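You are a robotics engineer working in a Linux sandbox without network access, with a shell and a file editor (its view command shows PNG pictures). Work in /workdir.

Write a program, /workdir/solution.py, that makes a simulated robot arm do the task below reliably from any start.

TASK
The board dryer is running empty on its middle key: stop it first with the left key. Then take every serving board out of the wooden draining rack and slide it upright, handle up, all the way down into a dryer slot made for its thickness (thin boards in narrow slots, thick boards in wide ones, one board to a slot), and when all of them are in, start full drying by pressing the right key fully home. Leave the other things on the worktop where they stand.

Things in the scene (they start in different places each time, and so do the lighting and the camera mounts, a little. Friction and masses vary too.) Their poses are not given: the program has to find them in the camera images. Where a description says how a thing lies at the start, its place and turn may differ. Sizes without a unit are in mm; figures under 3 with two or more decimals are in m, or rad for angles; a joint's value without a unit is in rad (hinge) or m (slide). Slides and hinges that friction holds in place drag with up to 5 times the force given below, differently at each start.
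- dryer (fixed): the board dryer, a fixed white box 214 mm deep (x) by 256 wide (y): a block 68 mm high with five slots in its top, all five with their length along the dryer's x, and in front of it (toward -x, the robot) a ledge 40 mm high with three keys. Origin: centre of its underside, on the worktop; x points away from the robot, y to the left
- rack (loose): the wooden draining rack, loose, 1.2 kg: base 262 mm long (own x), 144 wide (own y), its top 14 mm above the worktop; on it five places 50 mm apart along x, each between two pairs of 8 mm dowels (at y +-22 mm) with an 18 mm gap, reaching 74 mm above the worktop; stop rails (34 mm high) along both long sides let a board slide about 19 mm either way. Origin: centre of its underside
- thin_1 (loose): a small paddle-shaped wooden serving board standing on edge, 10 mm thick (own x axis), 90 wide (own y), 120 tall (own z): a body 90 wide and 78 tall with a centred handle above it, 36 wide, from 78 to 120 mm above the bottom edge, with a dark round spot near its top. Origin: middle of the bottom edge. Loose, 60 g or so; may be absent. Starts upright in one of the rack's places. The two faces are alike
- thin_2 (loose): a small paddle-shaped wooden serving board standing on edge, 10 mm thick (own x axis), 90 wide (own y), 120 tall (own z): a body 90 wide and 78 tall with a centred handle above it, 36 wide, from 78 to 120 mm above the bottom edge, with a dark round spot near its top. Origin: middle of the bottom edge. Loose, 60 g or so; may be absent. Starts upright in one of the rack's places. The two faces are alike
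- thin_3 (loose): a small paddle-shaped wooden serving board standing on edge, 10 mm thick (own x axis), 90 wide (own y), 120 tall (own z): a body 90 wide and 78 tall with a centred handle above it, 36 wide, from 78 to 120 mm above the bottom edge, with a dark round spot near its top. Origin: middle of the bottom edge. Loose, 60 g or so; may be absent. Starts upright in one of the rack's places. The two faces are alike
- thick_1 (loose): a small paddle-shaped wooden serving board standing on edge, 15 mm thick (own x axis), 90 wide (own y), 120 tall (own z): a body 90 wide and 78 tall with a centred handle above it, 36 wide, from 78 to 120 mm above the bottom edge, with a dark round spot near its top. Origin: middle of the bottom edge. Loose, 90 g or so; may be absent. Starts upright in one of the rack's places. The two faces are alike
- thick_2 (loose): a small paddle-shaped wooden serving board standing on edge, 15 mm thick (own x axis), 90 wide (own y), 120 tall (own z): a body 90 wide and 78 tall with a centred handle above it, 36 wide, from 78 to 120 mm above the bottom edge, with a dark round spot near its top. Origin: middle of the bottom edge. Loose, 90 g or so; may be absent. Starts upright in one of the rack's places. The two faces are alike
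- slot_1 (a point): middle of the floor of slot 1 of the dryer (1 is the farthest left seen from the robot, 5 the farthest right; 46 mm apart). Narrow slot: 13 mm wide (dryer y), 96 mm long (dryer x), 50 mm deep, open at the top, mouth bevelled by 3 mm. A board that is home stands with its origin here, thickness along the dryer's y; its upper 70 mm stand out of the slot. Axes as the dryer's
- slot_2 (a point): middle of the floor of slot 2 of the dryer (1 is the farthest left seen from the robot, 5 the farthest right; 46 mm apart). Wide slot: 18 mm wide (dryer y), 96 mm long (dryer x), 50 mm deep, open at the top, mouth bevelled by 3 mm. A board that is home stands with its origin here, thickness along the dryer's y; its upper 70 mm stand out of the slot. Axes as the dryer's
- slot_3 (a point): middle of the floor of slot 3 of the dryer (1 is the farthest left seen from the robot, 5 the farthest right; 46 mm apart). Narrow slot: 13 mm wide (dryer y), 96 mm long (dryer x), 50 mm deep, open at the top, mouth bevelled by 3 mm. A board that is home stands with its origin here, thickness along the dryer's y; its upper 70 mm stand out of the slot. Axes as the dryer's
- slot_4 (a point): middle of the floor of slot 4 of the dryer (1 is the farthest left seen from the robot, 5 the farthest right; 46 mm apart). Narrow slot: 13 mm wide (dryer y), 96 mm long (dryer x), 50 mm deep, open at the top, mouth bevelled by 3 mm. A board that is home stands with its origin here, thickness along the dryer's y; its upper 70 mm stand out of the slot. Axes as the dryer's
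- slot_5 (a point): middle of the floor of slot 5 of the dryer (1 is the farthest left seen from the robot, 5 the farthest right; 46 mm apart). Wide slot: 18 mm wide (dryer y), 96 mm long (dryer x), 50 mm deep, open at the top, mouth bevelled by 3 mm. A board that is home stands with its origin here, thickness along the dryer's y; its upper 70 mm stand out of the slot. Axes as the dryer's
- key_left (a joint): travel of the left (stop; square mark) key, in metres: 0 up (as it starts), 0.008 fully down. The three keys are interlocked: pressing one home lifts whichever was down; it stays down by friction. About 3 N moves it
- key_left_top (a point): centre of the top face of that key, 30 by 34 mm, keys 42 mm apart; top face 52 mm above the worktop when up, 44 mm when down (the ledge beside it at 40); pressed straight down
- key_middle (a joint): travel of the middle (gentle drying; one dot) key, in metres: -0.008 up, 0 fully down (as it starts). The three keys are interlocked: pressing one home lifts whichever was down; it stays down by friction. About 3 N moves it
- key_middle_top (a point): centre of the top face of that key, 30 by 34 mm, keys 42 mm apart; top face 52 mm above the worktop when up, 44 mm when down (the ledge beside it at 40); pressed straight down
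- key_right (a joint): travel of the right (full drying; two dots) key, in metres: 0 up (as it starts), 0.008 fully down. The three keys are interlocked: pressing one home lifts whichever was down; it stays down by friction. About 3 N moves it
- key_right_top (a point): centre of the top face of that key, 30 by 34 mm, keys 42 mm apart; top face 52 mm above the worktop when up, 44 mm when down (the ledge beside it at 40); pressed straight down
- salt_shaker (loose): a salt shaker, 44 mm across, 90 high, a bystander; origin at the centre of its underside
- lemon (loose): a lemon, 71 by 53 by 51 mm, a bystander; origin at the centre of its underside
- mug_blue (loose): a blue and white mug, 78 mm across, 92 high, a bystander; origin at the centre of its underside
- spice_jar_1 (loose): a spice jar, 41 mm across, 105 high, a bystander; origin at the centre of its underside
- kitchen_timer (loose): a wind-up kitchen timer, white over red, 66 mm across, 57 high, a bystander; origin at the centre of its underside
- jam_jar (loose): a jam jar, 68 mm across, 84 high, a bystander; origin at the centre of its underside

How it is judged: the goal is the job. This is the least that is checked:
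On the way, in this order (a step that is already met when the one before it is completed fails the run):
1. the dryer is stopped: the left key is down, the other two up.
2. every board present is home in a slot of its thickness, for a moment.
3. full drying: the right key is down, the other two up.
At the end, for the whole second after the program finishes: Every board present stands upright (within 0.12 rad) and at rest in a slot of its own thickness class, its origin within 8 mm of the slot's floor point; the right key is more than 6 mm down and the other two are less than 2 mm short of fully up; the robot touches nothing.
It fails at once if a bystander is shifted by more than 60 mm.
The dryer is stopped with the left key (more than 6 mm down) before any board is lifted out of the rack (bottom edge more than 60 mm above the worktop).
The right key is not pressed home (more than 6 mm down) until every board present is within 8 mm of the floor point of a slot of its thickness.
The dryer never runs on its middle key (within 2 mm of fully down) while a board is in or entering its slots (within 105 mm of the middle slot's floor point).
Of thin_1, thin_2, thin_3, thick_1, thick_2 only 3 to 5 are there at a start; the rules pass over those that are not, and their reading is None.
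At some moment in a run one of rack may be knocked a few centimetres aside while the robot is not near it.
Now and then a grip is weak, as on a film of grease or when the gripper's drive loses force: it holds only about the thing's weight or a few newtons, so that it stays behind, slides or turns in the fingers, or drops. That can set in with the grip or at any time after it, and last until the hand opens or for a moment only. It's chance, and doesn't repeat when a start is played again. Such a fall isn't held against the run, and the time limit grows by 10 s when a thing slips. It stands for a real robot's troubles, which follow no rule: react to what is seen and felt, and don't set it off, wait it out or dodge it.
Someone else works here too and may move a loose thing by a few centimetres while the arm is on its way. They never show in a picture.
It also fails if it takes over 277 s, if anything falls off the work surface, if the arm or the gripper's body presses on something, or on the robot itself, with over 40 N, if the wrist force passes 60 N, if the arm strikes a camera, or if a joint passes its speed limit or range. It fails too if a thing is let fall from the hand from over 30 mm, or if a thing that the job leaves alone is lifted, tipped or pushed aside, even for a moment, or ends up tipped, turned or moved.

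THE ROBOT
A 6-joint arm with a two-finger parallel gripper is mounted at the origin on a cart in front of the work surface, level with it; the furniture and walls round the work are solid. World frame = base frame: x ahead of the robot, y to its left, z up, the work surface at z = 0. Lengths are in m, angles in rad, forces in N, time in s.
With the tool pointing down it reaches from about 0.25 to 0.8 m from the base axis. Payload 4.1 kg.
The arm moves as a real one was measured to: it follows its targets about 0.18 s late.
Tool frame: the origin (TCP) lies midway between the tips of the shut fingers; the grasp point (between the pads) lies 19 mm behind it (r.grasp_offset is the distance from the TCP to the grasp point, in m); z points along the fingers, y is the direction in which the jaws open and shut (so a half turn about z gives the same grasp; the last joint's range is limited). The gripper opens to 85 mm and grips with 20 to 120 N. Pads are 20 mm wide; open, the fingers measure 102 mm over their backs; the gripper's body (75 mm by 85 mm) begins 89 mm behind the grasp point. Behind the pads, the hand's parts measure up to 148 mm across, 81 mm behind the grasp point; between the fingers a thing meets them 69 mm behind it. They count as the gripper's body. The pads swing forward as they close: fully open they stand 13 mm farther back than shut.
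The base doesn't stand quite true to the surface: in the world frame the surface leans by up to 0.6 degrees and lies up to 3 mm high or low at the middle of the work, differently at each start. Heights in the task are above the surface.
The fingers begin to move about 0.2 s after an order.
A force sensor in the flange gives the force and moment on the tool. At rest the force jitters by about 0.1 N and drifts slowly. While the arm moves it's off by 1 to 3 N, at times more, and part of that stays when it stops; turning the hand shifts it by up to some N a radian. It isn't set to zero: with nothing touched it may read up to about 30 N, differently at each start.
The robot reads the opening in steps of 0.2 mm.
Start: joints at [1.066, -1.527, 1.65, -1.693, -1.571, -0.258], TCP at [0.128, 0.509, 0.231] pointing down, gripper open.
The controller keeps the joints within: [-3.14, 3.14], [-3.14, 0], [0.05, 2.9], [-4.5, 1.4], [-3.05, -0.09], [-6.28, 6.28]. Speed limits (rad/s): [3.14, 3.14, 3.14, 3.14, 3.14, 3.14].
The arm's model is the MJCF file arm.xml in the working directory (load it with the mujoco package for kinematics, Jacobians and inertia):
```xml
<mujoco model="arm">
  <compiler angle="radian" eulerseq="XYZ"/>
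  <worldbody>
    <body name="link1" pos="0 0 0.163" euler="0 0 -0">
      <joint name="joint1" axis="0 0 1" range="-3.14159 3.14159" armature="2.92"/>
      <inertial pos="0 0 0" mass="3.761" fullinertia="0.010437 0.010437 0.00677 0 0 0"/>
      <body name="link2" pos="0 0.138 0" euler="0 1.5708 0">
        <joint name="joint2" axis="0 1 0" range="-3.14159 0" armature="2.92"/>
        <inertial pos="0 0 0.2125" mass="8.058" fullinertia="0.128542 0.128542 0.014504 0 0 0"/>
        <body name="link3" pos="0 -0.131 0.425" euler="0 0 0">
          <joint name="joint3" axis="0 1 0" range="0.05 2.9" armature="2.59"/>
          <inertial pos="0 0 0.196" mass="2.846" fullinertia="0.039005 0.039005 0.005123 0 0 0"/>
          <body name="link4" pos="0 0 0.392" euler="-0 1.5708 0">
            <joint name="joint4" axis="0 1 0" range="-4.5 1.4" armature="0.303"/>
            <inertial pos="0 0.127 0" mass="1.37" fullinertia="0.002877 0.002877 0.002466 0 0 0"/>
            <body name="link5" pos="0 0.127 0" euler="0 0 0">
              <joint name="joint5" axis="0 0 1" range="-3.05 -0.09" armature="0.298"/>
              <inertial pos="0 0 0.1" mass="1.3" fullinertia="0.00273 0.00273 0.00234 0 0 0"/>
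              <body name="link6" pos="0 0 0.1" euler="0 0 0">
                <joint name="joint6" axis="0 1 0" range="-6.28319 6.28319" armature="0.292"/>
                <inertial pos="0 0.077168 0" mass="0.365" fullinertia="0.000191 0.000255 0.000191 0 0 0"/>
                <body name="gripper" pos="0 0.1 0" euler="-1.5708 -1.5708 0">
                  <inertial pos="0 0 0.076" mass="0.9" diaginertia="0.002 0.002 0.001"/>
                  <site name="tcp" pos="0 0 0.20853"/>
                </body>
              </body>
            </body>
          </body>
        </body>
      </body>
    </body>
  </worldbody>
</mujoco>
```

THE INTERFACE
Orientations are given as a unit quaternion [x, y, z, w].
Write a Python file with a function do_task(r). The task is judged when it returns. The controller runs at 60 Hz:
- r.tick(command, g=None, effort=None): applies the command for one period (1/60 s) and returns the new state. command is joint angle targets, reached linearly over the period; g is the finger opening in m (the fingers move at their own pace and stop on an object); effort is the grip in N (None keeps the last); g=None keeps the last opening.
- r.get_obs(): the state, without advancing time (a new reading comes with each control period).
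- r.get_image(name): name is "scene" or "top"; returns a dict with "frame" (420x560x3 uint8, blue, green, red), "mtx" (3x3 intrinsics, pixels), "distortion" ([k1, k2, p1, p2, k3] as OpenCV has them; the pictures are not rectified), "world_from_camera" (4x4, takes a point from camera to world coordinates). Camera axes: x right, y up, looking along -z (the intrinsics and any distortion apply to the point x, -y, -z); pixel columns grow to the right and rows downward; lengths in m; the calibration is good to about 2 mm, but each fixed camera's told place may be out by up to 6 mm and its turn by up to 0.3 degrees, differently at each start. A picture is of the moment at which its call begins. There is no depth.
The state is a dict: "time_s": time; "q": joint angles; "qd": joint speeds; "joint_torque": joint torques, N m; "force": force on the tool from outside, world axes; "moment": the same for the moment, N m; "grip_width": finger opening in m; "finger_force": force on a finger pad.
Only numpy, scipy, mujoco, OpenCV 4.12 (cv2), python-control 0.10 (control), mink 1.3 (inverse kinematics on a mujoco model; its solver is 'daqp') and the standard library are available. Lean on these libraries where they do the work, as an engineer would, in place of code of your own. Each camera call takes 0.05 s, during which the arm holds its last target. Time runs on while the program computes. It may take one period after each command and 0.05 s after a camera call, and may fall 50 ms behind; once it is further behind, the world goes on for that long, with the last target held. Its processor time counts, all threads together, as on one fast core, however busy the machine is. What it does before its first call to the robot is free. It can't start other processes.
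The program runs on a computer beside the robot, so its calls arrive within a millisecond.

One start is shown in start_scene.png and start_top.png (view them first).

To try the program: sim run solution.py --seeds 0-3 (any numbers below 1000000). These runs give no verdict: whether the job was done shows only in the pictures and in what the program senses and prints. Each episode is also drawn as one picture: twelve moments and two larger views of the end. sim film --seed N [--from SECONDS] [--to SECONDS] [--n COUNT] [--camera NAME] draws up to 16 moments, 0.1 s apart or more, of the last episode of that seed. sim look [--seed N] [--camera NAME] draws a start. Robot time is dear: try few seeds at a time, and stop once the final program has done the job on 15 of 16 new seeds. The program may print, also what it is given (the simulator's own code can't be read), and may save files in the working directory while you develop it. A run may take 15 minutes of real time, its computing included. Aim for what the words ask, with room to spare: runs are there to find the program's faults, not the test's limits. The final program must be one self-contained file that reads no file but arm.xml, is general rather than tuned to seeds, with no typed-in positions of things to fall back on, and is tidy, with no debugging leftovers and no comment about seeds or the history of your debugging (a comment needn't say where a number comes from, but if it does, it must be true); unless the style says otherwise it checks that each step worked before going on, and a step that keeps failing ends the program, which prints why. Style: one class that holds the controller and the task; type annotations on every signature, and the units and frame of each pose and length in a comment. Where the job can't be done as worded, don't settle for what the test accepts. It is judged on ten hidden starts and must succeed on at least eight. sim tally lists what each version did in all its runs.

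View /workdir/start_scene.png

View /workdir/start_top.png

```bash
cd /workdir; ls -la; sim --help; sim run --help; sim look --help; sim film --help; nproc; python -V
```

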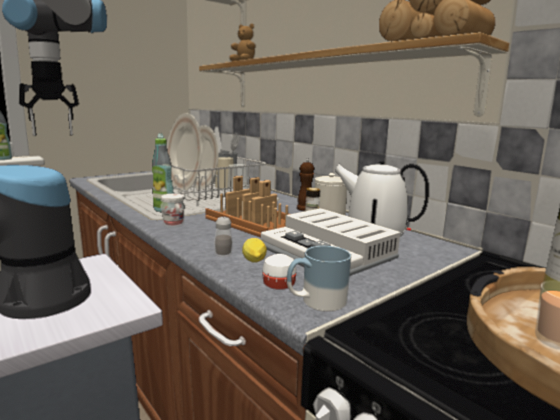

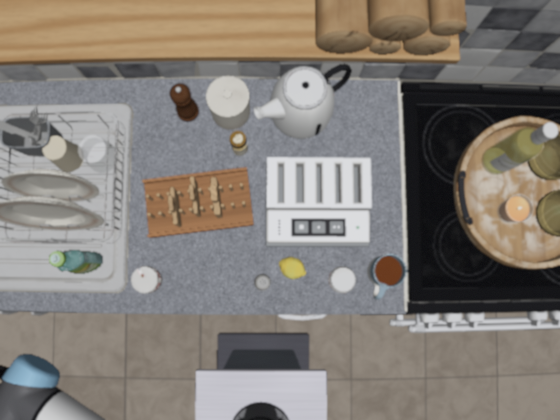

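```text
total 572
drwxr-xr-x  3 agent agent   4096 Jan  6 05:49 .
drwxr-xr-x 23 root  root    4096 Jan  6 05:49 ..
-rw-r--r--  1 agent agent   1909 Jan  1  1970 arm.xml
drwxr-xr-x  2 agent agent   4096 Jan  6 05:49 pics
-rw-r--r--  1 agent agent 307708 Jan  1  1970 start_scene.png
-rw-r--r--  1 agent agent 254749 Jan  1  1970 start_top.png
usage: sim [-h] {run,look,film,tally} ...

positional arguments:
  {run,look,film,tally}

options:
  -h, --help            show this help message and exit
usage: sim run [-h] [--seeds SEEDS] [--film] program

positional arguments:
  program

options:
  -h, --help     show this help message and exit
  --seeds SEEDS
  --film
usage: sim look [-h] [--seed SEED] [--camera CAMERA]

options:
  -h, --help       show this help message and exit
  --seed SEED
  --camera CAMERA
usage: sim film [-h] [--seed SEED] [--from START] [--to STOP] [--n N]
                [--camera CAMERA]

options:
  -h, --help       show this help message and exit
  --seed SEED
  --from START
  --to STOP
  --n N
  --camera CAMERA
4
Python 3.13.15
```

```bash
cd /workdir; mkdir -p data; cat > grab.py <<'E'
import numpy as np, pickle, time, os
def do_task(r):
    o=r.get_obs(); print(o, r.grasp_offset, [a for a in dir(r) if not a.startswith('_')])
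    d={}
    for n in ('scene','top'):
        d[n]=[r.get_image(n) for _ in range(3)]
        im=d[n][0]; print(n,im['mtx'],im['distortion'],im['world_from_camera'], im.keys())
    k=len(os.listdir('data'))
    pickle.dump(d,open(f'data/g{time.time():.3f}.pkl','wb'))
E
time sim run grab.py --seeds 0-1; ls -la data pics; sim look --seed 2; sim look --seed 2 --camera top; ls pics
```

```text
seed 0: ran (1.6 s)
  peaks (forces smoothed over 0.04 s; joint_speed as a share of its limit): {'wrist_N': 0.02, 'joint_speed': 0.0}
  printed:
    {'time_s': 0.0, 'q': array([ 1.0659  , -1.527096,  1.649604, -1.6932  , -1.5708  , -0.258108]), 'qd': array([ 7.39159153e-04, -5.10879305e-04, -1.05550996e-03, -1.02634316e-03,
           -1.04544220e-03,  1.23253070e-05]), 'joint_torque': array([ 3.18157057e-03, -2.51596287e+01, -2.29452849e+01, -2.51291543e+00,
           -1.33510695e-03,  1.47782879e-03]), 'force': array([  8.82126167,  16.61845573, -27.81447814]), 'moment': array([ 0.43043954, -0.53590083, -0.18277525]), 'finger_force': 0.0, 'grip_width': 0.08537600000000001} 0.0188 ['IKError', 'get_image', 'get_obs', 'grasp_offset', 'tick']
    scene [[392.22144863   0.         277.55274009]
     [  0.         392.22144863 211.5659284 ]
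     [  0.           0.           1.        ]] [-0.06472023  0.          0.          0.          0.        ] [[ 0.76455389  0.1840292  -0.61773021 -0.07721649]
     [-0.64359718  0.16560419 -0.74723351 -0.75143541]
     [-0.03521407  0.9688697   0.245054    0.30177323]
     [ 0.          0.          0.          1.        ]] dict_keys(['frame', 'mtx', 'distortion', 'world_from_camera'])
    top [[561.2711151    0.         267.40214559]
     [  0.         561.2711151  208.81025537]
     [  0.           0.           1.        ]] [-0.13917162  0.          0.          0.          0.        ] [[ 0.00265561  0.99344114 -0.11431382  0.39202955]
     [-0.99998975  0.00221909 -0.00394563 -0.0051358 ]
     [-0.00366608  0.11432312  0.99343685  1.37133189]
     [ 0.          0.          0.          1.        ]] dict_keys(['frame', 'mtx', 'distortion', 'world_from_camera'])
seed 1: ran (1.6 s)
  peaks (forces smoothed over 0.04 s; joint_speed as a share of its limit): {'wrist_N': 0.02, 'joint_speed': 0.0}
  printed:
    {'time_s': 0.0, 'q': array([ 1.0659  , -1.527096,  1.649604, -1.6932  , -1.5708  , -0.258096]), 'qd': array([-2.66131005e-04,  1.02494315e-04, -9.43925991e-04, -6.40218095e-05,
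            1.51107907e-03,  1.15299297e-03]), 'joint_torque': array([-2.50396614e-01, -2.47846827e+01, -2.29815341e+01, -2.52785172e+00,
           -4.51184099e-03,  3.20496884e-03]), 'force': array([  2.3819323 , -16.08242876,  -7.17880317]), 'moment': array([-0.17669209,  0.05458118, -0.16780512]), 'finger_force': 0.0, 'grip_width': 0.08537600000000001} 0.0188 ['IKError', 'get_image', 'get_obs', 'grasp_offset', 'tick']
    scene [[392.22144863   0.         277.55274009]
     [  0.         392.22144863 211.5659284 ]
     [  0.           0.           1.        ]] [-0.06472023  0.          0.          0.          0.        ] [[ 0.76333813  0.17446601 -0.62199397 -0.05854473]
     [-0.64593213  0.19226612 -0.73878645 -0.73119124]
     [-0.00930476  0.96570976  0.25945727  0.31091137]
     [ 0.          0.          0.          1.        ]] dict_keys(['frame', 'mtx', 'distortion', 'world_from_camera'])
    top [[561.2711151    0.         267.40214559]
     [  0.         561.2711151  208.81025537]
     [  0.           0.           1.        ]] [-0.13917162  0.          0.          0.          0.        ] [[-0.01919974  0.99646844 -0.08174362  0.40286698]
     [-0.99980001 -0.01867763  0.00714722 -0.00744658]
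     [ 0.0055952   0.0818645   0.99662776  1.36505085]
     [ 0.          0.          0.          1.        ]] dict_keys(['frame', 'mtx', 'distortion', 'world_from_camera'])
2 run
data:
total 8288
drwxr-xr-x 2 agent agent    4096 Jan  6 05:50 .
drwxr-xr-x 4 agent agent    4096 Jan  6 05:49 ..
-rw-r--r-- 1 agent agent 4236183 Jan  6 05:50 g1799214600.965.pkl
-rw-r--r-- 1 agent agent 4236183 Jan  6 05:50 g1799214601.083.pkl

pics:
total 8
drwxr-xr-x 2 agent agent 4096 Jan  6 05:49 .
drwxr-xr-x 4 agent agent 4096 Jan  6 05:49 ..
picture: /workdir/pics/look_1.png
picture: /workdir/pics/look_2.png
look_1.png
look_2.png

real	0m9.477s
user	0m0.035s
sys	0m0.011s
```

```bash
cd /workdir; cat > grab.py <<'E'
import numpy as np, pickle, time, os
def do_task(r):
    d={}
    for n in ('scene','top'):
        d[n]=[r.get_image(n) for _ in range(3)]
    pickle.dump(d,open(f'data/g{time.time():.3f}.pkl','wb'))
E
for s in 2 3 4 5 6 7 8 9; do sim run grab.py --seeds $s >/dev/null; done; ls data
cat > v.py <<'E'
import pickle,glob,cv2,numpy as np
fs=sorted(glob.glob('data/g*.pkl'))
T=[];S=[]
for f in fs:
    d=pickle.load(open(f,'rb'))
    print(np.abs(d['top'][0]['frame'].astype(int)-d['top'][1]['frame']).mean(), d['top'][0]['world_from_camera'][:3,3], d['scene'][0]['world_from_camera'][:3,3])
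    T.append(cv2.resize(d['top'][0]['frame'][60:330,100:440],None,fx=1.5,fy=1.5,interpolation=cv2.INTER_CUBIC))
    S.append(cv2.resize(d['scene'][0]['frame'][110:330,120:460],None,fx=1.5,fy=1.5,interpolation=cv2.INTER_CUBIC))
T+= [T[0]*0]*2;S+=[S[0]*0]*2
cv2.imwrite('pics/T.png',np.vstack([np.hstack(T[i:i+4]) for i in (0,4,8)]))
cv2.imwrite('pics/S.png',np.vstack([np.hstack(S[i:i+4]) for i in (0,4,8)]))
E
python v.py
```

View /workdir/pics/T.png

View /workdir/pics/S.png

```text
g1799214600.965.pkl
g1799214601.083.pkl
g1799214625.006.pkl
g1799214632.293.pkl
g1799214640.361.pkl
g1799214647.411.pkl
g1799214654.566.pkl
g1799214662.272.pkl
g1799214670.641.pkl
g1799214682.610.pkl
0.34933390022675737 [ 0.40286698 -0.00744658  1.36505085] [-0.05854473 -0.73119124  0.31091137]
0.36486819727891157 [ 0.39202955 -0.0051358   1.37133189] [-0.07721649 -0.75143541  0.30177323]
0.3490490362811791 [ 0.37539021 -0.02537982  1.3920353 ] [-0.08247599 -0.75218186  0.30489115]
0.35183390022675737 [ 0.3793322  -0.02013472  1.38404151] [-0.0754551  -0.7392605   0.30547504]
0.35902069160997735 [ 0.40145408 -0.00659283  1.3643584 ] [-0.06446072 -0.72631993  0.33489752]
0.36241213151927437 [ 0.36710091 -0.0213879   1.39116118] [-0.07220308 -0.724306    0.29872721]
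0.34415107709750564 [ 0.38464533 -0.02977782  1.39268442] [-0.0573004  -0.72180238  0.33450904]
0.3541595804988662 [ 0.38591719 -0.00901079  1.36049907] [-0.09186347 -0.74554999  0.29395667]
0.36547619047619045 [ 0.37189958 -0.00155331  1.38342478] [-0.09132848 -0.73238883  0.32662089]
0.36606859410430836 [ 0.37301705 -0.00938914  1.39056867] [-0.07805586 -0.71680185  0.30894665]
```

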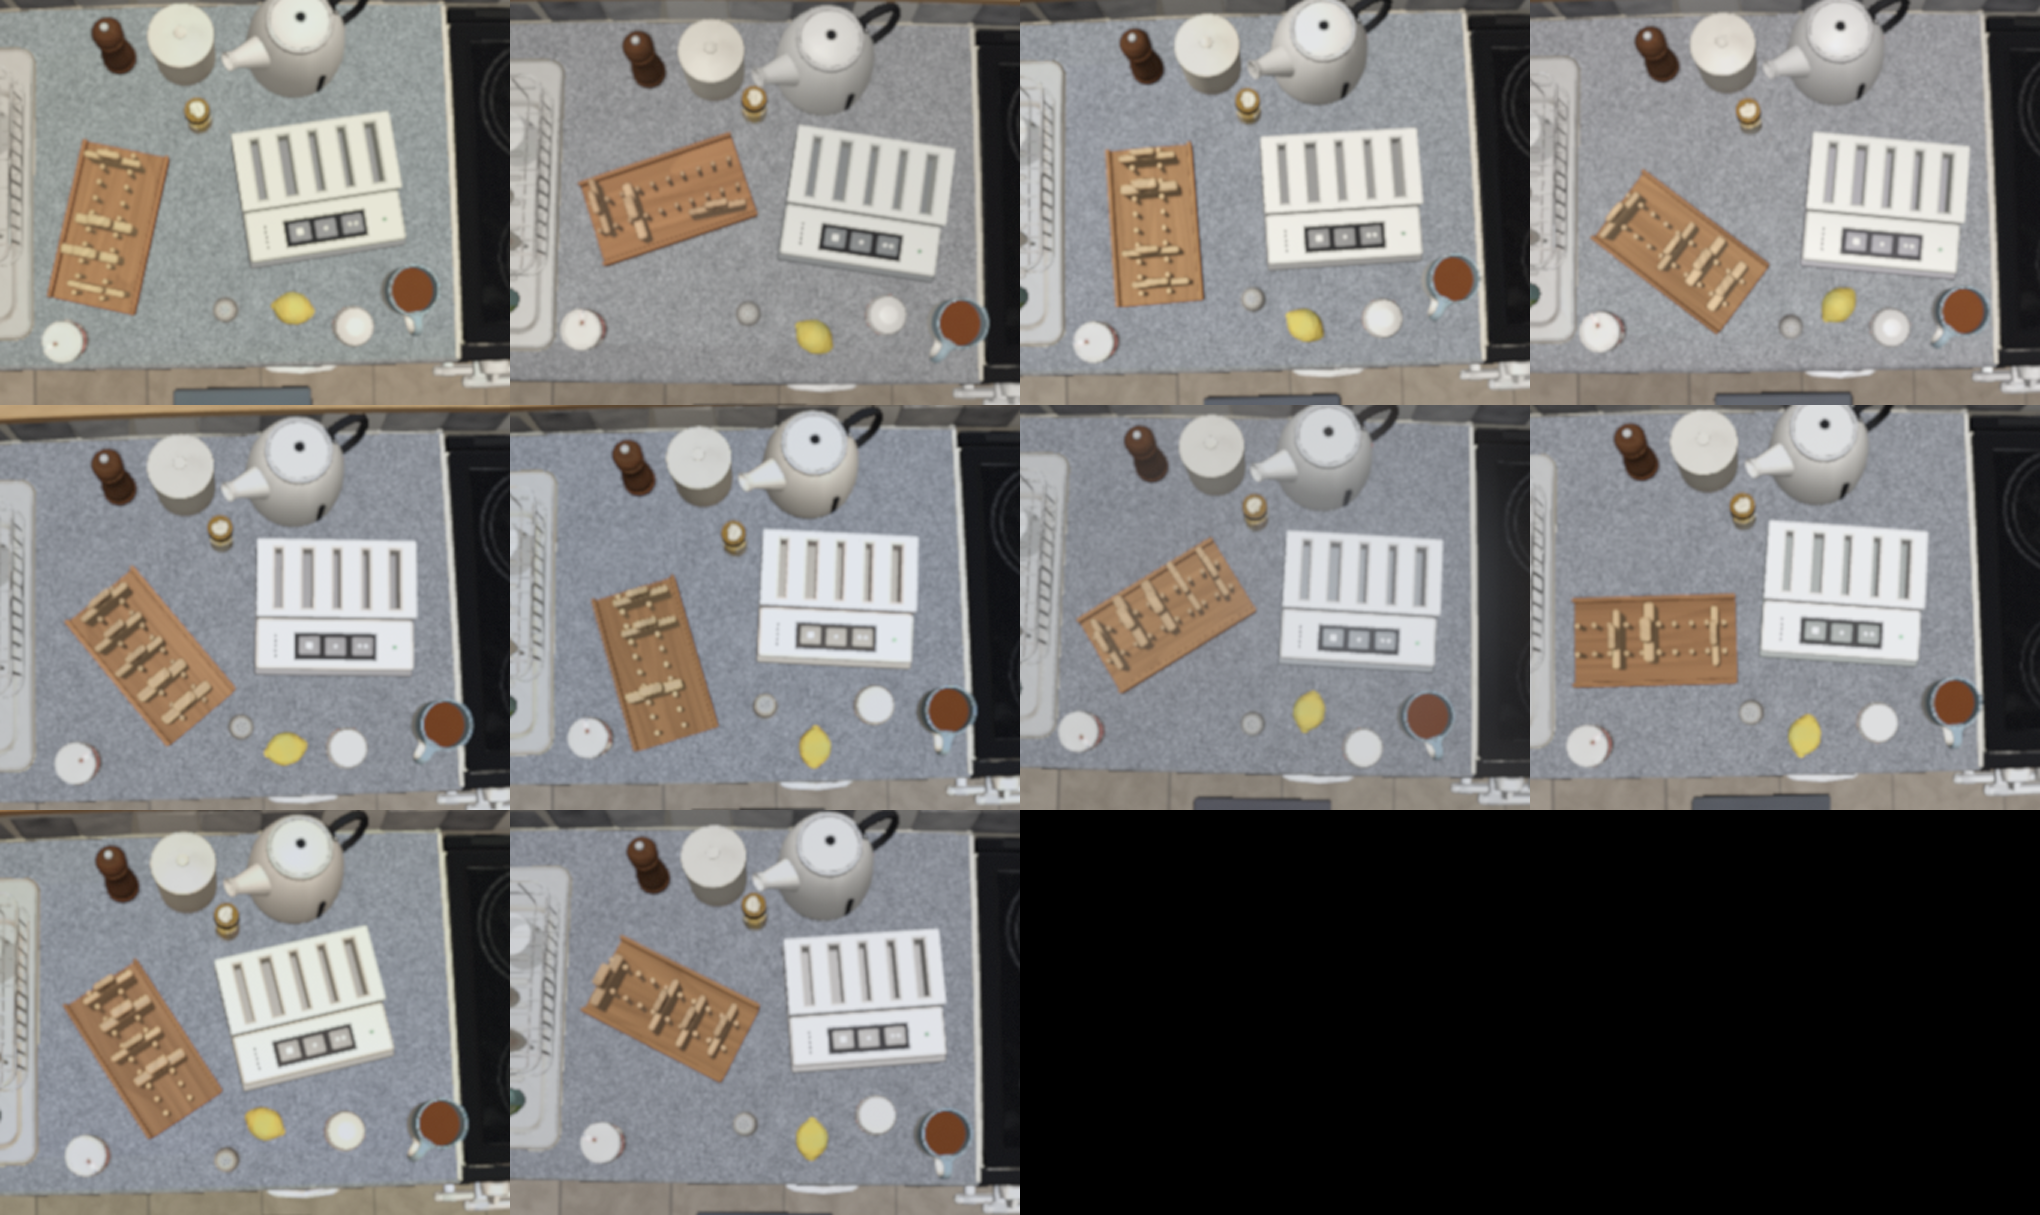

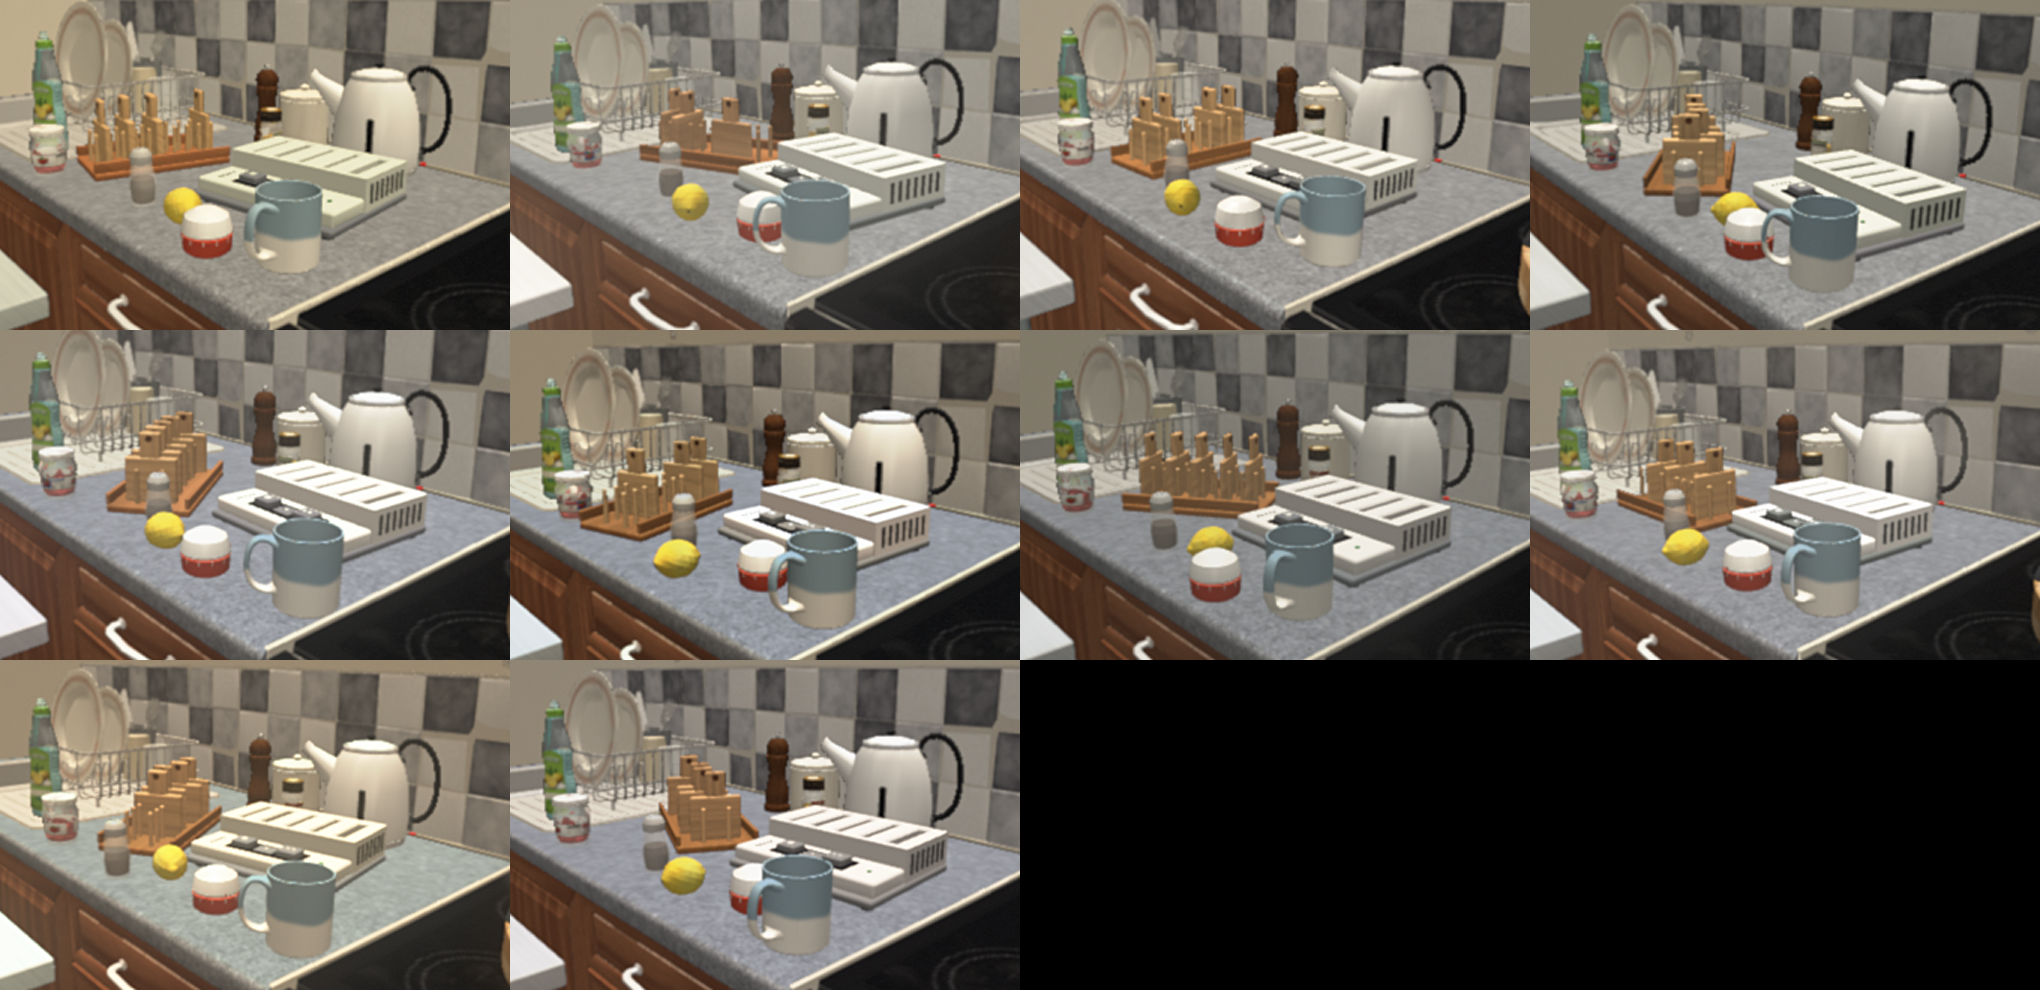

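```bash
cd /workdir; cat > v2.py <<'E'
import pickle,glob,cv2,numpy as np
fs=sorted(glob.glob('data/g*.pkl'))
rows=[]
for i in (1,0,7):
    d=pickle.load(open(fs[i],'rb'))
    t=np.mean([x['frame'] for x in d['top']],0).astype(np.uint8)
    s=np.mean([x['frame'] for x in d['scene']],0).astype(np.uint8)
    rows.append(np.hstack([cv2.resize(t[125:275,120:410],None,fx=4,fy=4,interpolation=cv2.INTER_CUBIC),cv2.resize(s[150:250,165:315],None,fx=6,fy=6,interpolation=cv2.INTER_CUBIC)]))
cv2.imwrite('pics/Z.png',np.vstack(rows))
E
python v2.py
```

View /workdir/pics/Z.png

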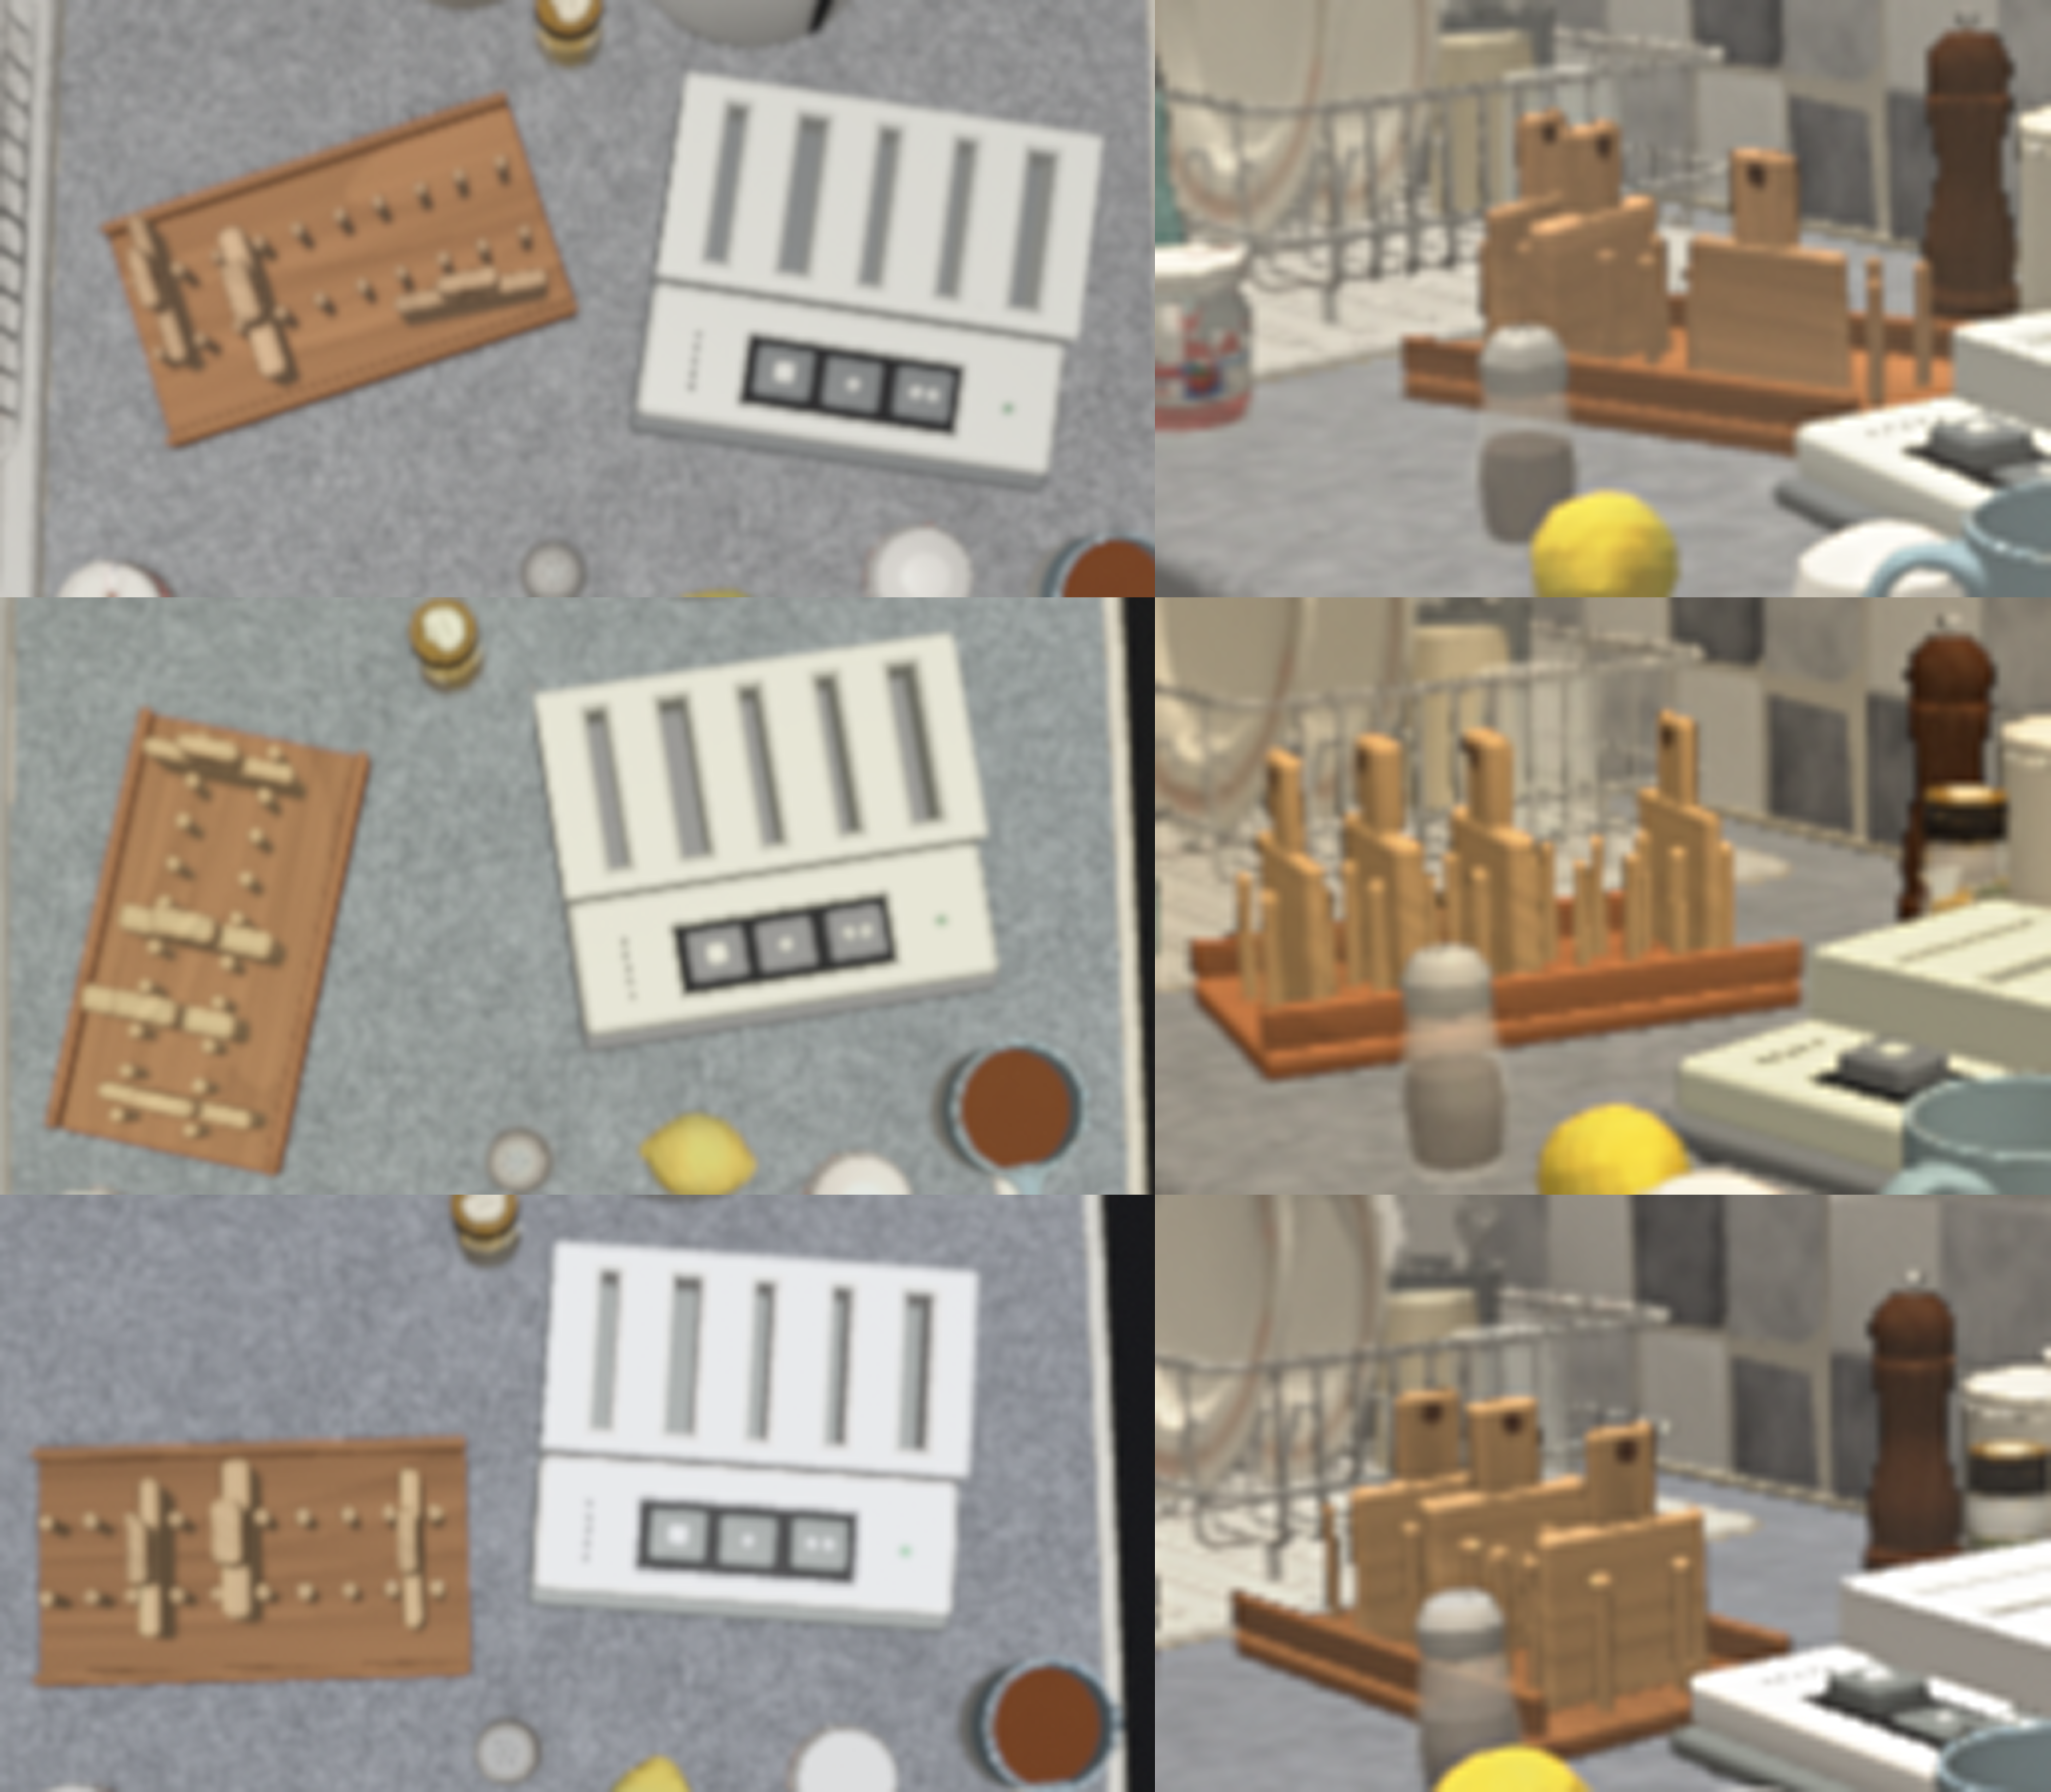

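```bash
cd /workdir; mkdir -p looks; time (for s in $(seq 10 69); do p=$(sim look --seed $s --camera top | sed 's/picture: //'); mv $p looks/t$s.png; done); python - <<'E'
import cv2,numpy as np
ims=[cv2.imread(f'/workdir/looks/t{s}.png') for s in range(10,70)]
print(ims[0].shape)
T=[]
for s,i in zip(range(10,70),ims):
    f=i.shape[1]/560
    c=cv2.resize(i[int(100*f):int(310*f),int(110*f):int(330*f)],(330,315),interpolation=cv2.INTER_CUBIC); cv2.putText(c,str(s),(5,20),0,.7,(0,0,255),2); T.append(c)
for k in (0,1):
    cv2.imwrite(f'/workdir/pics/L{k}.png',np.vstack([np.hstack(T[30*k+i:30*k+i+6]) for i in range(0,30,6)]))
E
```

View /workdir/pics/L0.png

View /workdir/pics/L1.png

```text
(420, 560, 3)

real	4m30.245s
user	0m2.636s
sys	0m0.756s
```

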